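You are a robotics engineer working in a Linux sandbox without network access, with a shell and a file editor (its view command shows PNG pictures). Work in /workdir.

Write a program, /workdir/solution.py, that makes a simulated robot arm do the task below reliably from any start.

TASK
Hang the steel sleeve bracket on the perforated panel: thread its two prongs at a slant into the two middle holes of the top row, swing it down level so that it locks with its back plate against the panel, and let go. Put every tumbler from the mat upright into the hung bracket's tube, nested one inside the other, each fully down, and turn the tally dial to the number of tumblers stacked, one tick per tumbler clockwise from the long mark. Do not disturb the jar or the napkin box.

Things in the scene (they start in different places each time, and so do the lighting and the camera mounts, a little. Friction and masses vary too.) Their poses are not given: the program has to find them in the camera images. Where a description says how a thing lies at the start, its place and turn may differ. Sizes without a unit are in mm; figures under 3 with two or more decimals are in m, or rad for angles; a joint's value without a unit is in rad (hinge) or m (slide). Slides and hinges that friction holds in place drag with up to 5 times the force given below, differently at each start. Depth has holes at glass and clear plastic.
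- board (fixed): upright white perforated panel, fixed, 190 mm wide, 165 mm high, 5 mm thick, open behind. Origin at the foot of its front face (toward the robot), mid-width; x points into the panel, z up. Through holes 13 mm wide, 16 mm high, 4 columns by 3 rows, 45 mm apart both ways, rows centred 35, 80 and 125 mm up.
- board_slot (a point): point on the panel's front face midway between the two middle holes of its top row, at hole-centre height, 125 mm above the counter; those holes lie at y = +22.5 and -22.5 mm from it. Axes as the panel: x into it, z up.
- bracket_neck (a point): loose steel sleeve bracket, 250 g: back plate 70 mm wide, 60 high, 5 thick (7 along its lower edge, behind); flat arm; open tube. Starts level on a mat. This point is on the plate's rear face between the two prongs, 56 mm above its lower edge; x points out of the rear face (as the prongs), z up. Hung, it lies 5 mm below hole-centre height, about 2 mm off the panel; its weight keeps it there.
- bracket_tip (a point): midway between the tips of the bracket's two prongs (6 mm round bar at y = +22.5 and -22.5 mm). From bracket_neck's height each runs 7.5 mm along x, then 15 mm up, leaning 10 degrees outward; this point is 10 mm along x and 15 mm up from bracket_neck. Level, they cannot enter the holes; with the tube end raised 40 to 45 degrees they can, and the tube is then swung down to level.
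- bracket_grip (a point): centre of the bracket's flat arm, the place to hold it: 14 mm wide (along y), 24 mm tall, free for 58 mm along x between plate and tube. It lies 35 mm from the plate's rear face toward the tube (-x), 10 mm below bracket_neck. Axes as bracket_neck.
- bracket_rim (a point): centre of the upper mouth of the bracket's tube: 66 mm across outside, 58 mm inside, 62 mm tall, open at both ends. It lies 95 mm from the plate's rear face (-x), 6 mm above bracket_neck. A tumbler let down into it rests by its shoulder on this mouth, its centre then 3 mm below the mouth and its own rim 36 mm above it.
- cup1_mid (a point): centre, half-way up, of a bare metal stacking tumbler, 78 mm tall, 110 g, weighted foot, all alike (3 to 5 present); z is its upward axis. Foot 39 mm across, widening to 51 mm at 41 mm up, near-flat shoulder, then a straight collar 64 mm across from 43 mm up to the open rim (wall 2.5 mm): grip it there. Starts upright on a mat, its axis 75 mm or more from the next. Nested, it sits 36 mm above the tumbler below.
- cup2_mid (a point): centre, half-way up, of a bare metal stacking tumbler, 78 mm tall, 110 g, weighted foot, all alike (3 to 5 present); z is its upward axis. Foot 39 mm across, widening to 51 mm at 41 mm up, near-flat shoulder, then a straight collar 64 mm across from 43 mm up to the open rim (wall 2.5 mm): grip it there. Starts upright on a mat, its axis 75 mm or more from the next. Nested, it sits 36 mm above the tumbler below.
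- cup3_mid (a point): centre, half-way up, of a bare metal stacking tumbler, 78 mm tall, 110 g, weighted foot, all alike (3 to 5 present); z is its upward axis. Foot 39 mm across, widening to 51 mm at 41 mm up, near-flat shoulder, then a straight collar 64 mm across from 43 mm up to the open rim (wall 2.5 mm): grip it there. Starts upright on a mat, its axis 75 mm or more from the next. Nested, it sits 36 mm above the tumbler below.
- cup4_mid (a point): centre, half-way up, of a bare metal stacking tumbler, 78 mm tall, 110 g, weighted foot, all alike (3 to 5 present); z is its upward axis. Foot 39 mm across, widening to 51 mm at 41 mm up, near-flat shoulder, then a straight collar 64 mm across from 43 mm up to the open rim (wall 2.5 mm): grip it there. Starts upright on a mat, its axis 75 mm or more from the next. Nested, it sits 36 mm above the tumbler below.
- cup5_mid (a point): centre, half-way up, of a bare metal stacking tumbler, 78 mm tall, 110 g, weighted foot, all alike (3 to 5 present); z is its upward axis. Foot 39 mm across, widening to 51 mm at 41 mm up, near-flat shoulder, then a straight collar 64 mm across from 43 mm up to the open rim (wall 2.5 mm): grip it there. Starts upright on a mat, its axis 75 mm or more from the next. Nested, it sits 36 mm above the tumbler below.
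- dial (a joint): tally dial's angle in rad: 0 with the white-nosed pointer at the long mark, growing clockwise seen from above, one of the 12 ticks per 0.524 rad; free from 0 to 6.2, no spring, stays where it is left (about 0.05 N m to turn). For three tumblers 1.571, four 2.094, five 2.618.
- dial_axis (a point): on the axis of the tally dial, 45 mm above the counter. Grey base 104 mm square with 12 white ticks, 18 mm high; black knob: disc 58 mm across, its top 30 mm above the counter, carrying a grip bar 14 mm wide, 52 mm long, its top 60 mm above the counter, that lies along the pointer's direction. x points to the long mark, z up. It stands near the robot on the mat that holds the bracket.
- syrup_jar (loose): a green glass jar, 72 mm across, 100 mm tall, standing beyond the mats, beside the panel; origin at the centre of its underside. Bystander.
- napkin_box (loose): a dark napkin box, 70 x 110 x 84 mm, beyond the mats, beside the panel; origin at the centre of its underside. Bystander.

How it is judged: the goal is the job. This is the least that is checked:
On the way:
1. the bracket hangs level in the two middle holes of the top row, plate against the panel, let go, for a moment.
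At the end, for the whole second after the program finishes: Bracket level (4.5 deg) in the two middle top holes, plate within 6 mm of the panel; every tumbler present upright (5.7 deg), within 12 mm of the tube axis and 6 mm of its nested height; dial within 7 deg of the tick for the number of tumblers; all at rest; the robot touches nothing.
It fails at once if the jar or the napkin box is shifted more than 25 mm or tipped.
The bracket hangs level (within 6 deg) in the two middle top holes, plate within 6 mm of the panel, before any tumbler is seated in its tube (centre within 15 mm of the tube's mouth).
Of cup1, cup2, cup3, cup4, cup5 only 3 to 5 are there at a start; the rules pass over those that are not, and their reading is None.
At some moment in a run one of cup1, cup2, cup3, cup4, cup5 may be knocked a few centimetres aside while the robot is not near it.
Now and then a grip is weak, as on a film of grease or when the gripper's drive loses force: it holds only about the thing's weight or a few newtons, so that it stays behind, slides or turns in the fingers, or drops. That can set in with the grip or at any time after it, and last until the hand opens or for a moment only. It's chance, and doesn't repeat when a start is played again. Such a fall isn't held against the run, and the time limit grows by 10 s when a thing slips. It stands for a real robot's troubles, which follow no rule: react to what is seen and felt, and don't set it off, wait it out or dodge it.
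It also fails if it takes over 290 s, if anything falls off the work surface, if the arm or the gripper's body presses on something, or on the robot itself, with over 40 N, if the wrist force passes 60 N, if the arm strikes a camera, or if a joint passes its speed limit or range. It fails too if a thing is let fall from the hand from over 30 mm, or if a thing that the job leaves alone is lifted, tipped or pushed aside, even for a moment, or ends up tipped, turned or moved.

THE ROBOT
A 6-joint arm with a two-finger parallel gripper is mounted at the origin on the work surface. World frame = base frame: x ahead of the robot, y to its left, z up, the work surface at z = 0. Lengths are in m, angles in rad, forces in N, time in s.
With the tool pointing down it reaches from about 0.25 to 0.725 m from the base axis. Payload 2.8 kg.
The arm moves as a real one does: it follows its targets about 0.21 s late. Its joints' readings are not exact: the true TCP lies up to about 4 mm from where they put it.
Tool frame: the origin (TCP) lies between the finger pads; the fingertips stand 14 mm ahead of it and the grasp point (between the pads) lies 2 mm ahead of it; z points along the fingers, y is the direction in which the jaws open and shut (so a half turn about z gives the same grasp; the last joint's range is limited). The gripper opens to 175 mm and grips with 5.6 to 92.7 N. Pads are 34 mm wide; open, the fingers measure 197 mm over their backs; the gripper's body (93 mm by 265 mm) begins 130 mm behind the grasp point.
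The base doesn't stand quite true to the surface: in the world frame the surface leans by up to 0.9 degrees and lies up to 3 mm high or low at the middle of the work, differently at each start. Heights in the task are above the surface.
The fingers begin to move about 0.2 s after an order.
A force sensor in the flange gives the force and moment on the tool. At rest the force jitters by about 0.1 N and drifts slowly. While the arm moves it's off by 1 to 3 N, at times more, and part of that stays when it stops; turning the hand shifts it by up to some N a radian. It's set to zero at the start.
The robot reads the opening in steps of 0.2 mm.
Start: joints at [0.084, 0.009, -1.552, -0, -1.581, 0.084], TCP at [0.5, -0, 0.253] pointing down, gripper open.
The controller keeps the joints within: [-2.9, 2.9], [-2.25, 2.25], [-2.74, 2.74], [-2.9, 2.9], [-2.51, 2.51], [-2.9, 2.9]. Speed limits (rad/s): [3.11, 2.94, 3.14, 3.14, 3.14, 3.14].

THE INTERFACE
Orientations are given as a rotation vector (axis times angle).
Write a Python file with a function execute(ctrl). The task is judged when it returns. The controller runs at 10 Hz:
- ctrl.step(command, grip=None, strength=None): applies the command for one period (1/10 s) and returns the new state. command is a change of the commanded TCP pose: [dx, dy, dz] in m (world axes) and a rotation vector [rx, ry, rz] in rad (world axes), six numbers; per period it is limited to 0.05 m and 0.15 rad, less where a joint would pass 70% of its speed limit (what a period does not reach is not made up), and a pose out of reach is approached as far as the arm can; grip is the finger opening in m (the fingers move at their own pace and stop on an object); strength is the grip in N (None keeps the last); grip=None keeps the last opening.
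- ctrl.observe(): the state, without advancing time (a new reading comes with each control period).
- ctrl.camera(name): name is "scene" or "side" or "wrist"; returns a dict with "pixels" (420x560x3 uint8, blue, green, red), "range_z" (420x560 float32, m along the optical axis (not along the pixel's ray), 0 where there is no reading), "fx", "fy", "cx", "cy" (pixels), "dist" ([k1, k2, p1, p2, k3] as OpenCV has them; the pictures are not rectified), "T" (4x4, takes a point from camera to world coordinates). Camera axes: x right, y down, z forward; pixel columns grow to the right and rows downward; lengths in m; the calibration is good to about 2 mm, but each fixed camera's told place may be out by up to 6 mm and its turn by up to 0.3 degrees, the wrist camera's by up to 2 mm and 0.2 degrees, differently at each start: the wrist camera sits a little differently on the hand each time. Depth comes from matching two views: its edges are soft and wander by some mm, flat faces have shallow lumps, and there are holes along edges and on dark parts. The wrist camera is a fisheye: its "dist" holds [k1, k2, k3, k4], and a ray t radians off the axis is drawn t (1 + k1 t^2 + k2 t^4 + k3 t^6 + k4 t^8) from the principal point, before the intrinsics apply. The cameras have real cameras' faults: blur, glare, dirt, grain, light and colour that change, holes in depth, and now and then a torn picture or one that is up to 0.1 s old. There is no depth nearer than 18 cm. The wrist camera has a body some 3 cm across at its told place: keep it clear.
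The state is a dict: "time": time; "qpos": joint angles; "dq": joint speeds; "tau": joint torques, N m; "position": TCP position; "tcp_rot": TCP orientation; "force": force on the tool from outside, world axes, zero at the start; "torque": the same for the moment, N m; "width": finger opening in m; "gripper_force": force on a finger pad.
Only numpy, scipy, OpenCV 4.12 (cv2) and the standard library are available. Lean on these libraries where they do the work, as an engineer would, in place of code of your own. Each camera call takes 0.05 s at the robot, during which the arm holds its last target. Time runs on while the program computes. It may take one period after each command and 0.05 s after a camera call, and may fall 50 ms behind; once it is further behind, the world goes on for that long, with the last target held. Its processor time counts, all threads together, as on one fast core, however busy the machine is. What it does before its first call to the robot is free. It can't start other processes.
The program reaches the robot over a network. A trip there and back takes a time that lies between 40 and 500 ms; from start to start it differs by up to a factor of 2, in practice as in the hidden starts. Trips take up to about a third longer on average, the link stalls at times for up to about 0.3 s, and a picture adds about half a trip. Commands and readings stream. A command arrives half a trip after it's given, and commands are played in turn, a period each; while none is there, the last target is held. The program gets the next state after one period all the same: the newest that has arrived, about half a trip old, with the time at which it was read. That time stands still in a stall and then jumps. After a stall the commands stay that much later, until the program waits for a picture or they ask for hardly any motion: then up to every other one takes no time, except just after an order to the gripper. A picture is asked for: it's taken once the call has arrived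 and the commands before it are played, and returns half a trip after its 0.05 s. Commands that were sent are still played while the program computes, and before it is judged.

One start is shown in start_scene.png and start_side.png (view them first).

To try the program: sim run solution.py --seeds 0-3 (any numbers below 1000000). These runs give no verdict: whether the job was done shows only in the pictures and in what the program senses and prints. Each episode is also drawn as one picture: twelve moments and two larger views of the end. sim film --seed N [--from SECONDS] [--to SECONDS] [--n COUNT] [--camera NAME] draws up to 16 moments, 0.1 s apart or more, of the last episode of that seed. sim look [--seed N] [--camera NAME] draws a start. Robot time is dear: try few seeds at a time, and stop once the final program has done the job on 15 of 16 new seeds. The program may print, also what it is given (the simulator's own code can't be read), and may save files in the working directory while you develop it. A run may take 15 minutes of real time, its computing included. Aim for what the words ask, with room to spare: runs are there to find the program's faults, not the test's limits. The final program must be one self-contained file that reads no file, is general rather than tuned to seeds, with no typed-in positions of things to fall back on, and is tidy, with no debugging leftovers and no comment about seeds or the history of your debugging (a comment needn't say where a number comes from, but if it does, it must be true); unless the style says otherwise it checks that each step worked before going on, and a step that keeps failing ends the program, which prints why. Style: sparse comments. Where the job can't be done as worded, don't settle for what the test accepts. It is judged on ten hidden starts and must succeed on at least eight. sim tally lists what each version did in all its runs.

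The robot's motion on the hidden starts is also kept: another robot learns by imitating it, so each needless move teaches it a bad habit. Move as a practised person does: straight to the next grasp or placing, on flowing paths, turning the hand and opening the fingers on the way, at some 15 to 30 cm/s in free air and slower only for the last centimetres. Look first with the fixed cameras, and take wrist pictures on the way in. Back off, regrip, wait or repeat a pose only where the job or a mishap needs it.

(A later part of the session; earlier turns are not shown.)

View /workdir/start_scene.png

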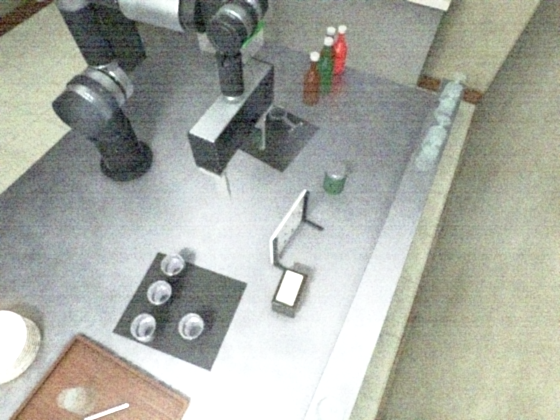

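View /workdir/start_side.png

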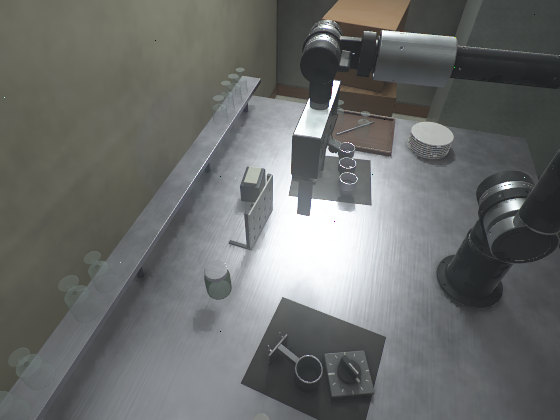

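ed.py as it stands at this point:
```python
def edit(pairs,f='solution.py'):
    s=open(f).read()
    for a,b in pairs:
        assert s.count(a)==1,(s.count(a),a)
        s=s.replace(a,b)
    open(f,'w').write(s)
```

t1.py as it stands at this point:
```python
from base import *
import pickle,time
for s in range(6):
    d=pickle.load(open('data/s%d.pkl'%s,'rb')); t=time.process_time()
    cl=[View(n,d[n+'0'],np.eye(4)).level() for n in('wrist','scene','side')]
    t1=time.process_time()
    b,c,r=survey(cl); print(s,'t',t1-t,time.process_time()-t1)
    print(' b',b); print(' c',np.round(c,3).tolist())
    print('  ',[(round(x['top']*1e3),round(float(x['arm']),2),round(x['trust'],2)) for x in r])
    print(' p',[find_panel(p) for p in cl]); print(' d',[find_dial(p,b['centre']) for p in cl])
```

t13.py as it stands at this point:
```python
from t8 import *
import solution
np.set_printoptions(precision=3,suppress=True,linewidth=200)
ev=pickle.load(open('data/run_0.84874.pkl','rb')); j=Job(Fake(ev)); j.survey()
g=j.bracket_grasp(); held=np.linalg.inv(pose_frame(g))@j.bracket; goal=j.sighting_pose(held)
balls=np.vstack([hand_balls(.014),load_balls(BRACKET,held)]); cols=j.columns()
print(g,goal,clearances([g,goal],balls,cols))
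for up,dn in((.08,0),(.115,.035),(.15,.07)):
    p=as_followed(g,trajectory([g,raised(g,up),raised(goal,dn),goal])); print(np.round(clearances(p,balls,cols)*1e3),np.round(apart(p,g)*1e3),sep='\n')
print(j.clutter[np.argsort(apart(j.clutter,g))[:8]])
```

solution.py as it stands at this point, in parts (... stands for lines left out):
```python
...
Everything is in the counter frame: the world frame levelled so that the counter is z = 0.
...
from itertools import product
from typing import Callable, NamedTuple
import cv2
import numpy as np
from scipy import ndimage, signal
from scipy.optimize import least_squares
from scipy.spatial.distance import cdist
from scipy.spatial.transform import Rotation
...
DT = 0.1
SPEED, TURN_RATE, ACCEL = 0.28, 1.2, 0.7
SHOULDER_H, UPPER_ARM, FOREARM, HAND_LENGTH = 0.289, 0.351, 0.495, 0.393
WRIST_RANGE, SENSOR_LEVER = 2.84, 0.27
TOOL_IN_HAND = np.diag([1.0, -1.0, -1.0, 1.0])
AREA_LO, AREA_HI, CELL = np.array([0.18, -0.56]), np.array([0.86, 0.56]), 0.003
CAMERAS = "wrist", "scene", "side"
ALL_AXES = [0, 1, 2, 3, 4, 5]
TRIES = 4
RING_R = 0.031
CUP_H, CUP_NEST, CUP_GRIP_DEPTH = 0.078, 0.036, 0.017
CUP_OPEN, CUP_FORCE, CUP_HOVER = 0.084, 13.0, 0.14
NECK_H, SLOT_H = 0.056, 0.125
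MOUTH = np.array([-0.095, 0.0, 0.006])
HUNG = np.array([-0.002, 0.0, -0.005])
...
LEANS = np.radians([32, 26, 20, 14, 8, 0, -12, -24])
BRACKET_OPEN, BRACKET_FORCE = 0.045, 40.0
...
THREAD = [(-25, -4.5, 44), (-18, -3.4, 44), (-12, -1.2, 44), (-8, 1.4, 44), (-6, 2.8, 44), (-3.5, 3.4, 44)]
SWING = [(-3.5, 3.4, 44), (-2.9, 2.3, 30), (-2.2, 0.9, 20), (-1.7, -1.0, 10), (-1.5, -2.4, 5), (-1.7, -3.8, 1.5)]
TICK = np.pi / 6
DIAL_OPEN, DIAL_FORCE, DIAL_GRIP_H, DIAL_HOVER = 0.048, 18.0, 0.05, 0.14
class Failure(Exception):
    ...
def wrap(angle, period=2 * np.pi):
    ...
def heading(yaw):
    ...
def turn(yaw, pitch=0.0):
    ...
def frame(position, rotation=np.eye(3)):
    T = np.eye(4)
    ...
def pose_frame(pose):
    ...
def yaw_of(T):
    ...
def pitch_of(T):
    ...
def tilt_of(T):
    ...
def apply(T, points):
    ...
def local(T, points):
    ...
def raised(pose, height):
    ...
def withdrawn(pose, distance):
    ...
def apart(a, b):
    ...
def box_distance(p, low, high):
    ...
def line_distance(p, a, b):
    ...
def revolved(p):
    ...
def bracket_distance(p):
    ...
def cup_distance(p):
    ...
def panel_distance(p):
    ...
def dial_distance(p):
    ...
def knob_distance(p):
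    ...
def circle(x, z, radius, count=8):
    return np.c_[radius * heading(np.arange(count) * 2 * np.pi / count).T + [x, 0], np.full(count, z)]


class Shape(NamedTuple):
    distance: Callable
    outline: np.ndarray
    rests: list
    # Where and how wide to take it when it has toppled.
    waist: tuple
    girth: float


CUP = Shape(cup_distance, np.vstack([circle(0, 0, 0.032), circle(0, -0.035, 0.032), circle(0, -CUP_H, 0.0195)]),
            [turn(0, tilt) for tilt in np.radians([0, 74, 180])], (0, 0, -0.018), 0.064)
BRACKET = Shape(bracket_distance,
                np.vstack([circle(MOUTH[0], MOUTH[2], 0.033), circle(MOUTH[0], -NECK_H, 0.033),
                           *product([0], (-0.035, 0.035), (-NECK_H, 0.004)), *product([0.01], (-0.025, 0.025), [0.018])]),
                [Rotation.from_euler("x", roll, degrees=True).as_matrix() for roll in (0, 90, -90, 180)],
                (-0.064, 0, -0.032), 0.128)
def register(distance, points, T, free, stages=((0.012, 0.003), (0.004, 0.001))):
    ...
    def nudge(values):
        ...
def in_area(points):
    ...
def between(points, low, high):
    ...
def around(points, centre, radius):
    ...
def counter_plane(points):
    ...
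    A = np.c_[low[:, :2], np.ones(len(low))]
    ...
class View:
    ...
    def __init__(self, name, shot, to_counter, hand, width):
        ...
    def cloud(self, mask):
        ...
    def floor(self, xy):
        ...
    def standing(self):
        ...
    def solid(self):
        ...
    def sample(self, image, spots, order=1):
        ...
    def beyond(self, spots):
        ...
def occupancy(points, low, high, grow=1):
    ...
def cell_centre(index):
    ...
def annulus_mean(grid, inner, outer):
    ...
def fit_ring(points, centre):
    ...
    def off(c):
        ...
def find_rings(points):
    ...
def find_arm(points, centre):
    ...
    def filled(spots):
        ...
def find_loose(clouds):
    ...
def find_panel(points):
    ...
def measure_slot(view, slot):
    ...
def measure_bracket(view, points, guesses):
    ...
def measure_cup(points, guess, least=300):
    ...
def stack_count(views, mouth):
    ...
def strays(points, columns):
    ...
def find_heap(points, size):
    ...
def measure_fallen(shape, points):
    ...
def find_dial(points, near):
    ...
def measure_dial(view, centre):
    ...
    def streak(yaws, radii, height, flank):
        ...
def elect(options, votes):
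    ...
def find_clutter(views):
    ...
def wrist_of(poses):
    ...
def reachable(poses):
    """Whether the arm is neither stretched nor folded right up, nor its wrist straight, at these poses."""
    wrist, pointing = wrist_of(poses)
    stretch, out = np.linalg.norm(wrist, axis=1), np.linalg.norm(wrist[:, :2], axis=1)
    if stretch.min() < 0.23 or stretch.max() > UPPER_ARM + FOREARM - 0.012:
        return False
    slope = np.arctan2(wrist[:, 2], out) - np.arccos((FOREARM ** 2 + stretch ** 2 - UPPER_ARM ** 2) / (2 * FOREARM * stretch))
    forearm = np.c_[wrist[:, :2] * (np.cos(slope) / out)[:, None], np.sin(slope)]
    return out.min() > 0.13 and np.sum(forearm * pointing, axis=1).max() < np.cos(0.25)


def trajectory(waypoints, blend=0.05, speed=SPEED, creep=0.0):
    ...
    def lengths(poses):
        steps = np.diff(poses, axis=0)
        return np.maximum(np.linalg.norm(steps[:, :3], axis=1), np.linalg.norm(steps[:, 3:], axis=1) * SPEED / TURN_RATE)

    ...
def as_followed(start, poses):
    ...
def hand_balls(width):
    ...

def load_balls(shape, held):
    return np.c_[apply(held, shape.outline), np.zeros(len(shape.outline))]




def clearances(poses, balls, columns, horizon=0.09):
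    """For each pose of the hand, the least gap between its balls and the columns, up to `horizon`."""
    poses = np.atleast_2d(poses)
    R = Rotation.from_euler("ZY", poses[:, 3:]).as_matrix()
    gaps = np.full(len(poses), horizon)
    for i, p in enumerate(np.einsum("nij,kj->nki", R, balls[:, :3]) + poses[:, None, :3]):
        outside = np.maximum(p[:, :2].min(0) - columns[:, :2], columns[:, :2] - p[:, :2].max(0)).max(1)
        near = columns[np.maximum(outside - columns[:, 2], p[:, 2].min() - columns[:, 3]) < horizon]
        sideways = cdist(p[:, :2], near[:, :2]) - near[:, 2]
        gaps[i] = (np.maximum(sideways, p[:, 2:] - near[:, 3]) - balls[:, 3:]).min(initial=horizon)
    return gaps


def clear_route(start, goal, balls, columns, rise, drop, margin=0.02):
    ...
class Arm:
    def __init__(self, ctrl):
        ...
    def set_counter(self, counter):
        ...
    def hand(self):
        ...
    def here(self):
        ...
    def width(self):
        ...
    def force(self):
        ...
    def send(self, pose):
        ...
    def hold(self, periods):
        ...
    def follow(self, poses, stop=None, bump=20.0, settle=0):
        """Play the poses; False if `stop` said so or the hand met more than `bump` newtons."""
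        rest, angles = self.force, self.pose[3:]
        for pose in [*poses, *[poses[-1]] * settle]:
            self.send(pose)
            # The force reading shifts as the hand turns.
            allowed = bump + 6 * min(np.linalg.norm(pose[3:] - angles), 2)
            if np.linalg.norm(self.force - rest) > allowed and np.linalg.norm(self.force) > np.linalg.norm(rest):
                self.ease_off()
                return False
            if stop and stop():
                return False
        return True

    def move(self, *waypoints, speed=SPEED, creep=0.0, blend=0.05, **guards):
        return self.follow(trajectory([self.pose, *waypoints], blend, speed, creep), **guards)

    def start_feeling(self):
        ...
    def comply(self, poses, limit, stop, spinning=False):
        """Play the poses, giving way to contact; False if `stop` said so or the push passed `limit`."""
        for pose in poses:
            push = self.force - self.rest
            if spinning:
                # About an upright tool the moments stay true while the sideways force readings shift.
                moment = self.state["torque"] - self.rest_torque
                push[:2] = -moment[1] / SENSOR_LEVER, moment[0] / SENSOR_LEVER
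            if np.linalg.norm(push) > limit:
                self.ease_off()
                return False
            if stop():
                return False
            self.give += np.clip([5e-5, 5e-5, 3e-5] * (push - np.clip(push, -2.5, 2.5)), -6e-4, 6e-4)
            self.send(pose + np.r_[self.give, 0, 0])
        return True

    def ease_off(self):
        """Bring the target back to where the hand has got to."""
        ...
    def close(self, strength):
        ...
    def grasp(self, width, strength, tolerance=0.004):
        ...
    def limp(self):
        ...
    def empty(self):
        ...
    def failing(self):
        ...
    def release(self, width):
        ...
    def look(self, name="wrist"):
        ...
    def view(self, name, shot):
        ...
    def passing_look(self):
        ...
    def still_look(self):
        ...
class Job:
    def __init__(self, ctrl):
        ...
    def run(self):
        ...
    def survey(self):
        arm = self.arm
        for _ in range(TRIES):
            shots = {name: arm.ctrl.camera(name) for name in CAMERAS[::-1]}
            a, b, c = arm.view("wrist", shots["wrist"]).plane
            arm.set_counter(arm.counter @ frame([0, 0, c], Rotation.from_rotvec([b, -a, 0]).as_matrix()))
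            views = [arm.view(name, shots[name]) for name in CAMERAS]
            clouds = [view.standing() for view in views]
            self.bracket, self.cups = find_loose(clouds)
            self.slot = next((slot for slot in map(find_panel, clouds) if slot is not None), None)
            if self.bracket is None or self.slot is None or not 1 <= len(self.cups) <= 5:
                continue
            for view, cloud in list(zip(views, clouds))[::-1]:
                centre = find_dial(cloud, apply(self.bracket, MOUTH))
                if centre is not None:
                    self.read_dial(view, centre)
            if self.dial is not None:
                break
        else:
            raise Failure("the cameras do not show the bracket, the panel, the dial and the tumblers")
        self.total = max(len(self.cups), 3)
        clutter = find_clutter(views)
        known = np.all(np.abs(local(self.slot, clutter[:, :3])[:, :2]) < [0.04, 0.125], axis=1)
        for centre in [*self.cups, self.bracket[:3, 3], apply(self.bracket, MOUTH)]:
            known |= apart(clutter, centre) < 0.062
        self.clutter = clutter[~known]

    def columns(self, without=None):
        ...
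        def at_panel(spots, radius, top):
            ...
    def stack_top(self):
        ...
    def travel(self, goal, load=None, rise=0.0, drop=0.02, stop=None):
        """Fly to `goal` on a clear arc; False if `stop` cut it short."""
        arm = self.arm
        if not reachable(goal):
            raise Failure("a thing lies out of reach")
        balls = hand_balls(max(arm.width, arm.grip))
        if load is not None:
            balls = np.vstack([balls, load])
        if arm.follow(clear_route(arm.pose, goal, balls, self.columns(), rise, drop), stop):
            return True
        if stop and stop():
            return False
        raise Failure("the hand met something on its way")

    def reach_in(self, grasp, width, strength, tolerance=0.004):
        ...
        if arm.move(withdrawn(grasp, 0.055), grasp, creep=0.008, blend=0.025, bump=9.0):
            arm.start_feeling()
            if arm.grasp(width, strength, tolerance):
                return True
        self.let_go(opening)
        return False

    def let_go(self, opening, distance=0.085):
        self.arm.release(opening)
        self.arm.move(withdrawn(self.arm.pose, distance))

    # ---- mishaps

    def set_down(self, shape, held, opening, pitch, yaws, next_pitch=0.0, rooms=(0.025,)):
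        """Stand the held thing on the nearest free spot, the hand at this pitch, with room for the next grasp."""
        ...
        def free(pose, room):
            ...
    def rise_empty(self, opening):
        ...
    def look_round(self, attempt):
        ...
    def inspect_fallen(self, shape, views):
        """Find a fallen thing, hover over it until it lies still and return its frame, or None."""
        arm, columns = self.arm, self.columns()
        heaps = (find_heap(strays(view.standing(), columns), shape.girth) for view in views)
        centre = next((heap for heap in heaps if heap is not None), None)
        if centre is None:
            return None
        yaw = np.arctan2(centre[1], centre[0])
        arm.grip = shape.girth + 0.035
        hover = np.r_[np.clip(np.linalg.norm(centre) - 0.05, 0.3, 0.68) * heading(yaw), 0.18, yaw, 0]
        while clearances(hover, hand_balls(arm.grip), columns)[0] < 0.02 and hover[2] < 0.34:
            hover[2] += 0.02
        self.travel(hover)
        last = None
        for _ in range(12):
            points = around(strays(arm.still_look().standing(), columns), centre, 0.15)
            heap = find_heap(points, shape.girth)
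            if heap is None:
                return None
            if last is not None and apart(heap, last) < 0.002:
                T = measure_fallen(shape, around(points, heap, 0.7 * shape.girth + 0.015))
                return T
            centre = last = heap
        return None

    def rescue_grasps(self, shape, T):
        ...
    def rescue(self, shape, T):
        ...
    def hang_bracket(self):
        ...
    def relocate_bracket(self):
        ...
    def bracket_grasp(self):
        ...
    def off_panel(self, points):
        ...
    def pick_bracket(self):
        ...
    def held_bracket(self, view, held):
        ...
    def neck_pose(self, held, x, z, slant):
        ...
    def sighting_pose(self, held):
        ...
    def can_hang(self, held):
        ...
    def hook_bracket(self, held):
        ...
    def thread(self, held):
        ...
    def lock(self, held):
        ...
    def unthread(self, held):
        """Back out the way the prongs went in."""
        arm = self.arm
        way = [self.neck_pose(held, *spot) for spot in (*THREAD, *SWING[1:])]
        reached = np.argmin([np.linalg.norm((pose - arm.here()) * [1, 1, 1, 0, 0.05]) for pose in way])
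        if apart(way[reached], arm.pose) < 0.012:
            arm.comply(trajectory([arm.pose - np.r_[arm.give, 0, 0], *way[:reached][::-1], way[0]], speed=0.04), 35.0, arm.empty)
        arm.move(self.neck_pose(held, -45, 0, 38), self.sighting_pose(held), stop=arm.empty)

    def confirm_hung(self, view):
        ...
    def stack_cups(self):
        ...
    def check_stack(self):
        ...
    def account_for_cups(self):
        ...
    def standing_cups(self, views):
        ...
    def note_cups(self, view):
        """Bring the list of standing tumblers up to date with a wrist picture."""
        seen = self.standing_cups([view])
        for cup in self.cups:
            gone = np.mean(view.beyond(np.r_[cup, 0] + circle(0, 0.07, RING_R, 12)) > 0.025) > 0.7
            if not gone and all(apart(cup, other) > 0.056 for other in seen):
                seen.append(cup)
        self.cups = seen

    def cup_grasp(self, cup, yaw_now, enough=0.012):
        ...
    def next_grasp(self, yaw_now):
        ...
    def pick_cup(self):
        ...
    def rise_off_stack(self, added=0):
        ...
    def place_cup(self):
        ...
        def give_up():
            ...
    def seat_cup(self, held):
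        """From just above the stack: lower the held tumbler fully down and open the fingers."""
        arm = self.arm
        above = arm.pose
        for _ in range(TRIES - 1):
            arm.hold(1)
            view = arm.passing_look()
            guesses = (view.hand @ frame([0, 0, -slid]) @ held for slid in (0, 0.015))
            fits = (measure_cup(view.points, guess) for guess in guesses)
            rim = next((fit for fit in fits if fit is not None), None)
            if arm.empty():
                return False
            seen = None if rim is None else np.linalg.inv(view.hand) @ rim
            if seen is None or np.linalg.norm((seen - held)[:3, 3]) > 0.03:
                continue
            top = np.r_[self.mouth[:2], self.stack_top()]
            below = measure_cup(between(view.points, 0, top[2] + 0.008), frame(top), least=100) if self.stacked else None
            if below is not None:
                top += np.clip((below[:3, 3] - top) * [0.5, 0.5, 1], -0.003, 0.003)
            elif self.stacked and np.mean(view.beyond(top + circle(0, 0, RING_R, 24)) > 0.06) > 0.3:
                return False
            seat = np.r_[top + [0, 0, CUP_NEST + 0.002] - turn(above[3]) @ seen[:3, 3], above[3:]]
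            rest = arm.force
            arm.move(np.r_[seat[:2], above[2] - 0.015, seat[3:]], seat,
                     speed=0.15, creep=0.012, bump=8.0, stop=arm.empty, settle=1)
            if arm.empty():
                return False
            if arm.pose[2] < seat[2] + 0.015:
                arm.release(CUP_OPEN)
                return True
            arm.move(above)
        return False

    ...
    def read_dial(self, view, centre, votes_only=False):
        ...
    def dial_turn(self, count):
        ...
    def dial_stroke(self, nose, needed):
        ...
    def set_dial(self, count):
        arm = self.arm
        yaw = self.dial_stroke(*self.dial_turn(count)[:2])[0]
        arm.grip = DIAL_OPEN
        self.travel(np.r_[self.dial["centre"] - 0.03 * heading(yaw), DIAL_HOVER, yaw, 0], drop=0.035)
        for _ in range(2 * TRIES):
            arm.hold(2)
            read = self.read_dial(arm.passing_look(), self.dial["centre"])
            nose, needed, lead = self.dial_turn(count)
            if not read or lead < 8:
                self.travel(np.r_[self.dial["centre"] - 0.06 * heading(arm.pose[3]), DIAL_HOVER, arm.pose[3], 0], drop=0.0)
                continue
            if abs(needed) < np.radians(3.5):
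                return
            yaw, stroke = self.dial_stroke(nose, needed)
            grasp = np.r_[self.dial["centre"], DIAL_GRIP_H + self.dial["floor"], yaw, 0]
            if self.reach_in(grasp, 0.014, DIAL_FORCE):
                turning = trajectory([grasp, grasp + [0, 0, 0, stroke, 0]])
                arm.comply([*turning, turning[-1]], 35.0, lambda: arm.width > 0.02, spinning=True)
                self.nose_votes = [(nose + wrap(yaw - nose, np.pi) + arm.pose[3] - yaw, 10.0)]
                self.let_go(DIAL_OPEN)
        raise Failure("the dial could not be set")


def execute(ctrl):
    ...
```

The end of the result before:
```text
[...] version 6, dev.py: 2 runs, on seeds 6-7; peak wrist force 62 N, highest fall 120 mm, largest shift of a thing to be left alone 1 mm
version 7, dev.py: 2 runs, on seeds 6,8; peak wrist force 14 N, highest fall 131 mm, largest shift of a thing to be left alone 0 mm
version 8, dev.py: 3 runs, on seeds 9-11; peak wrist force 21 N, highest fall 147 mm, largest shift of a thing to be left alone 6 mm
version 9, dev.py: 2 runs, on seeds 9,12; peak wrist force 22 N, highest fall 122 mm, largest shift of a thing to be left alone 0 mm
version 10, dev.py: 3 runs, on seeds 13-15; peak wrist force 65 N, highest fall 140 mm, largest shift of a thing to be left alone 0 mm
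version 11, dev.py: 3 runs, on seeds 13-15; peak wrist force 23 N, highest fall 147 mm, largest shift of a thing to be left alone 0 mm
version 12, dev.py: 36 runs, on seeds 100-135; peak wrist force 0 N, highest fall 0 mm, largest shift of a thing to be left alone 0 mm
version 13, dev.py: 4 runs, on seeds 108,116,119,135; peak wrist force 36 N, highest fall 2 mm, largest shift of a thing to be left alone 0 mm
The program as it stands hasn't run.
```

```bash
cd /workdir && cat > t1.py <<'EOF'
from ed import edit
edit([
("""            rest = arm.force
            arm.move(np.r_[seat""","""            arm.move(np.r_[seat"""),
("""                T = measure_fallen(shape, around(points, heap, 0.7 * shape.girth + 0.015))
                return T
""","""                return measure_fallen(shape, around(points, heap, 0.7 * shape.girth + 0.015))
"""),
("\n\n\n\n\ndef clearances","\n\n\ndef clearances"),
("""    def let_go(self, opening, distance=0.085):
        self.arm.release(opening)
        self.arm.move(withdrawn(self.arm.pose, distance))""","""    def let_go(self, opening):
        self.arm.release(opening)
        self.arm.move(withdrawn(self.arm.pose, 0.085))"""),
("""                           *product([0], (-0.035, 0.035), (-NECK_H, 0.004)), *product([0.01], (-0.025, 0.025), [0.018])]),""",
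"""                           *product([0], (-0.035, 0.035), (-NECK_H, 0.004)),
                           *product([0.01], (-0.025, 0.025), [0.018])]),"""),
("""    slope = np.arctan2(wrist[:, 2], out) - np.arccos((FOREARM ** 2 + stretch ** 2 - UPPER_ARM ** 2) / (2 * FOREARM * stretch))
""","""    bend = np.arccos((FOREARM ** 2 + stretch ** 2 - UPPER_ARM ** 2) / (2 * FOREARM * stretch))
    slope = np.arctan2(wrist[:, 2], out) - bend
"""),
("""        return np.maximum(np.linalg.norm(steps[:, :3], axis=1), np.linalg.norm(steps[:, 3:], axis=1) * SPEED / TURN_RATE)
""","""        shift, spin = np.linalg.norm(steps[:, :3], axis=1), np.linalg.norm(steps[:, 3:], axis=1)
        return np.maximum(shift, spin * SPEED / TURN_RATE)
"""),
("""            arm.comply(trajectory([arm.pose - np.r_[arm.give, 0, 0], *way[:reached][::-1], way[0]], speed=0.04), 35.0, arm.empty)
""","""            back = [arm.pose - np.r_[arm.give, 0, 0], *way[:reached][::-1], way[0]]
            arm.comply(trajectory(back, speed=0.04), 35.0, arm.empty)
"""),
("""            below = measure_cup(between(view.points, 0, top[2] + 0.008), frame(top), least=100) if self.stacked else None
""","""            stack = between(view.points, 0, top[2] + 0.008)
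            below = measure_cup(stack, frame(top), least=100) if self.stacked else None
"""),
("""                self.travel(np.r_[self.dial["centre"] - 0.06 * heading(arm.pose[3]), DIAL_HOVER, arm.pose[3], 0], drop=0.0)
""","""                aside = self.dial["centre"] - 0.06 * heading(arm.pose[3])
                self.travel(np.r_[aside, DIAL_HOVER, arm.pose[3], 0], drop=0.0)
"""),
("""                return True
            self.release(opening)
        return False
""","""                return True
            print("weak grip: taking hold again")
            self.release(opening)
        return False
"""),
("""        arm = self.arm
        load = load_balls(shape, held)
""","""        print("setting it down to take it afresh")
        arm = self.arm
        load = load_balls(shape, held)
"""),
("""        arm = self.arm
        arm.move(raised(arm.pose, max(0.01""","""        print("it slipped out of the hand")
        arm = self.arm
        arm.move(raised(arm.pose, max(0.01"""),
("""        seen = self.standing_cups([view])
        for cup in self.cups:
""","""        seen = self.standing_cups([view])
        if self.cups and any(apart(np.array(self.cups), cup).min() > 0.015 for cup in seen):
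            print("a tumbler stands in a new place")
        for cup in self.cups:
"""),
])
EOF
python t1.py && awk 'length>120{print FILENAME": "FNR}' solution.py; python -c "import solution"; python -m pyflakes solution.py 2>&1 | head; cat logw.py; cat pk.py
```

```text

# ---- development logging ----
import pickle as _pk, time as _tm, traceback as _tb
_execute = execute
class _Log:
    def __init__(s,c): s.c=c; s.ev=[]; s.Unreachable=c.Unreachable
    def observe(s): return s.c.observe()
    def step(s,cmd,grip=None,strength=None):
        r=s.c.step(cmd,grip=grip,strength=strength); s.ev.append(('step',np.array(cmd),grip,strength,r)); return r
    def camera(s,n):
        r=s.c.camera(n); s.ev.append(('cam',n,r,s.c.observe())); return r
def execute(ctrl):
    L=_Log(ctrl)
    try: _execute(L)
    except Exception: _tb.print_exc(file=__import__('sys').stdout)
    finally:
        key='%.5f'%[e for e in L.ev if e[0]=='cam' and e[1]=='scene'][0][2]['T'][0,3]
        c=[i for i,e in enumerate(L.ev) if e[0]=='cam']; L.ev=[e for i,e in enumerate(L.ev) if i not in c[12:-22]]
        _pk.dump(L.ev,open('data/run_%s.pkl'%key,'wb')); print('log',key)
import pickle,sys,numpy as np
for k in sys.argv[1:]:
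    ev=pickle.load(open('data/run_%s.pkl'%k,'rb'))
    print(k,[(round(e[4]['time'],1),round(float(np.linalg.norm(e[4]['force'])))) for e in ev if e[0]=='step' and np.linalg.norm(e[4]['force'])>7])
```

```bash
cd /workdir && python -c "
from solution import *
p=np.array([0.5,0,0.2,0,0.]);print(trajectory([p],speed=.12).shape, trajectory([p,p,p],speed=.05).shape)"
cat solution.py logw.py > dev.py; time sim run dev.py --seeds 119,134
```

```text
(1, 5) (1, 5)
seed 119: ran (46.43 s, 0.25 s of it while the program computed)
  peaks (forces smoothed over 0.04 s; joint_speed as a share of its limit): {'wrist_N': 16.29, 'joint_speed': 0.52}
  printed:
    done: 3 tumblers stacked and tallied
    log 0.84874
seed 134: ran (53.0 s, 0.74 s of it while the program computed)
  peaks (forces smoothed over 0.04 s; joint_speed as a share of its limit): {'wrist_N': 16.88, 'joint_speed': 0.49}
  printed:
    a tumbler stands in a new place
    done: 4 tumblers stacked and tallied
    log 0.87098
seed 119 drawn, picture: /workdir/pics/film_70_119.png
seed 134 drawn, picture: /workdir/pics/film_70_134.png
2 run

real	1m43.414s
user	0m0.025s
sys	0m0.004s
```

View /workdir/pics/film_70_119.png

View /workdir/pics/film_70_134.png

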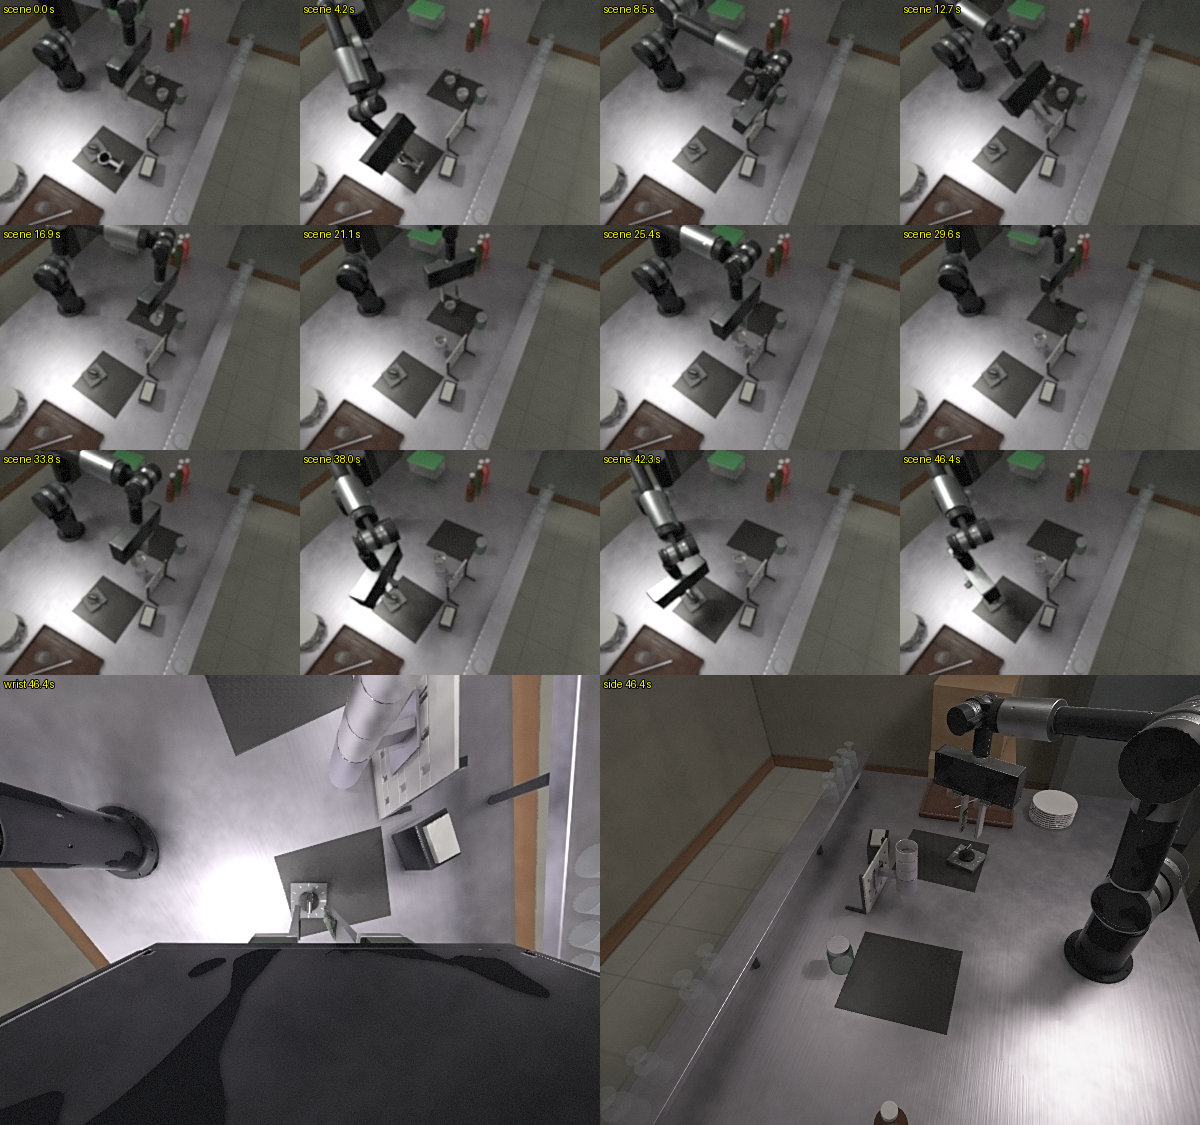

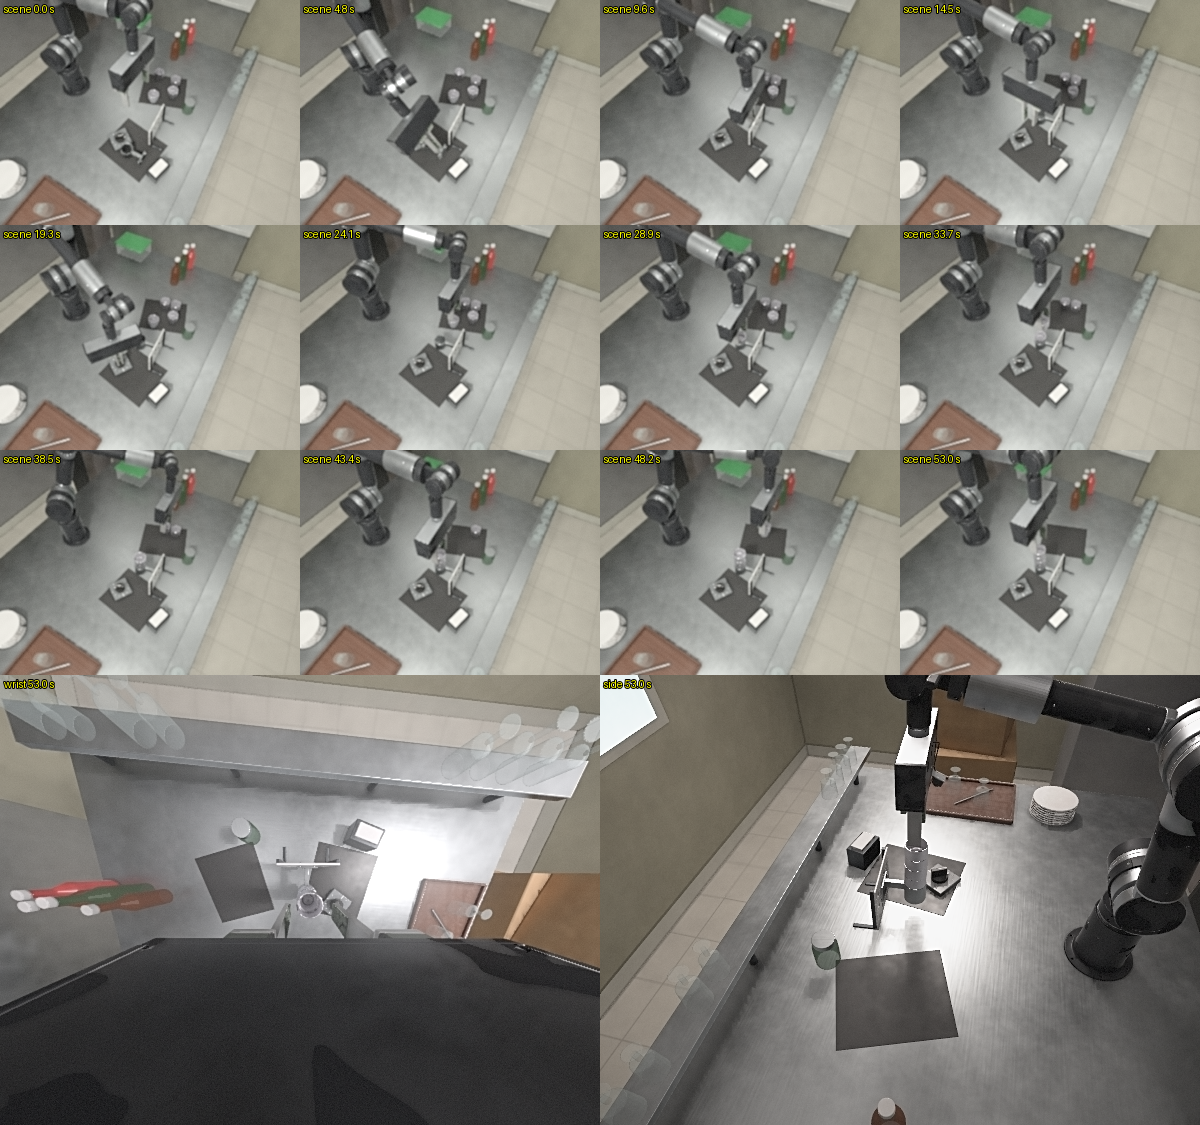

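```bash
cd /workdir && md5sum solution.py && sim run solution.py --seeds 200-203
```

```text
10a9e442ece0723e96501004edca4698  solution.py
seed 200: ran (54.53 s, 0.26 s of it while the program computed)
  peaks (forces smoothed over 0.04 s; joint_speed as a share of its limit): {'wrist_N': 15.05, 'joint_speed': 0.51}
  printed:
    setting it down to take it afresh
    a tumbler stands in a new place
    done: 4 tumblers stacked and tallied
seed 201: ran (52.95 s, 0.68 s of it while the program computed)
  peaks (forces smoothed over 0.04 s; joint_speed as a share of its limit): {'wrist_N': 12.01, 'joint_speed': 0.61}
  printed:
    a tumbler stands in a new place
    done: 4 tumblers stacked and tallied
seed 202: ran (44.18 s, 0.57 s of it while the program computed)
  peaks (forces smoothed over 0.04 s; joint_speed as a share of its limit): {'wrist_N': 14.86, 'joint_speed': 0.55}
  printed:
    done: 3 tumblers stacked and tallied
seed 203: ran (47.53 s, 0.49 s of it while the program computed)
  peaks (forces smoothed over 0.04 s; joint_speed as a share of its limit): {'wrist_N': 17.58, 'joint_speed': 0.52}
  printed:
    a tumbler stands in a new place
    done: 3 tumblers stacked and tallied
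seed 200 drawn, picture: /workdir/pics/film_74_200.png
seed 201 drawn, picture: /workdir/pics/film_74_201.png
seed 202 drawn, picture: /workdir/pics/film_74_202.png
seed 203 drawn, picture: /workdir/pics/film_74_203.png
4 run
```

View /workdir/pics/film_74_200.png

```bash
cd /workdir && cat > ends.py <<'EOF'
import sys,cv2,glob,numpy as np
ims=[]
for s in sys.argv[1:]:
    f=sorted(glob.glob('pics/film_*_%s.png'%s),key=lambda f:int(f.split('_')[1]))[-1]
    im=cv2.imread(f)[675:]; cv2.putText(im,s,(10,60),0,1.2,(0,0,255),2); ims.append(im)
cv2.imwrite('ends.png',np.vstack(ims))
EOF
python ends.py 201 202 203
```

View /workdir/ends.png

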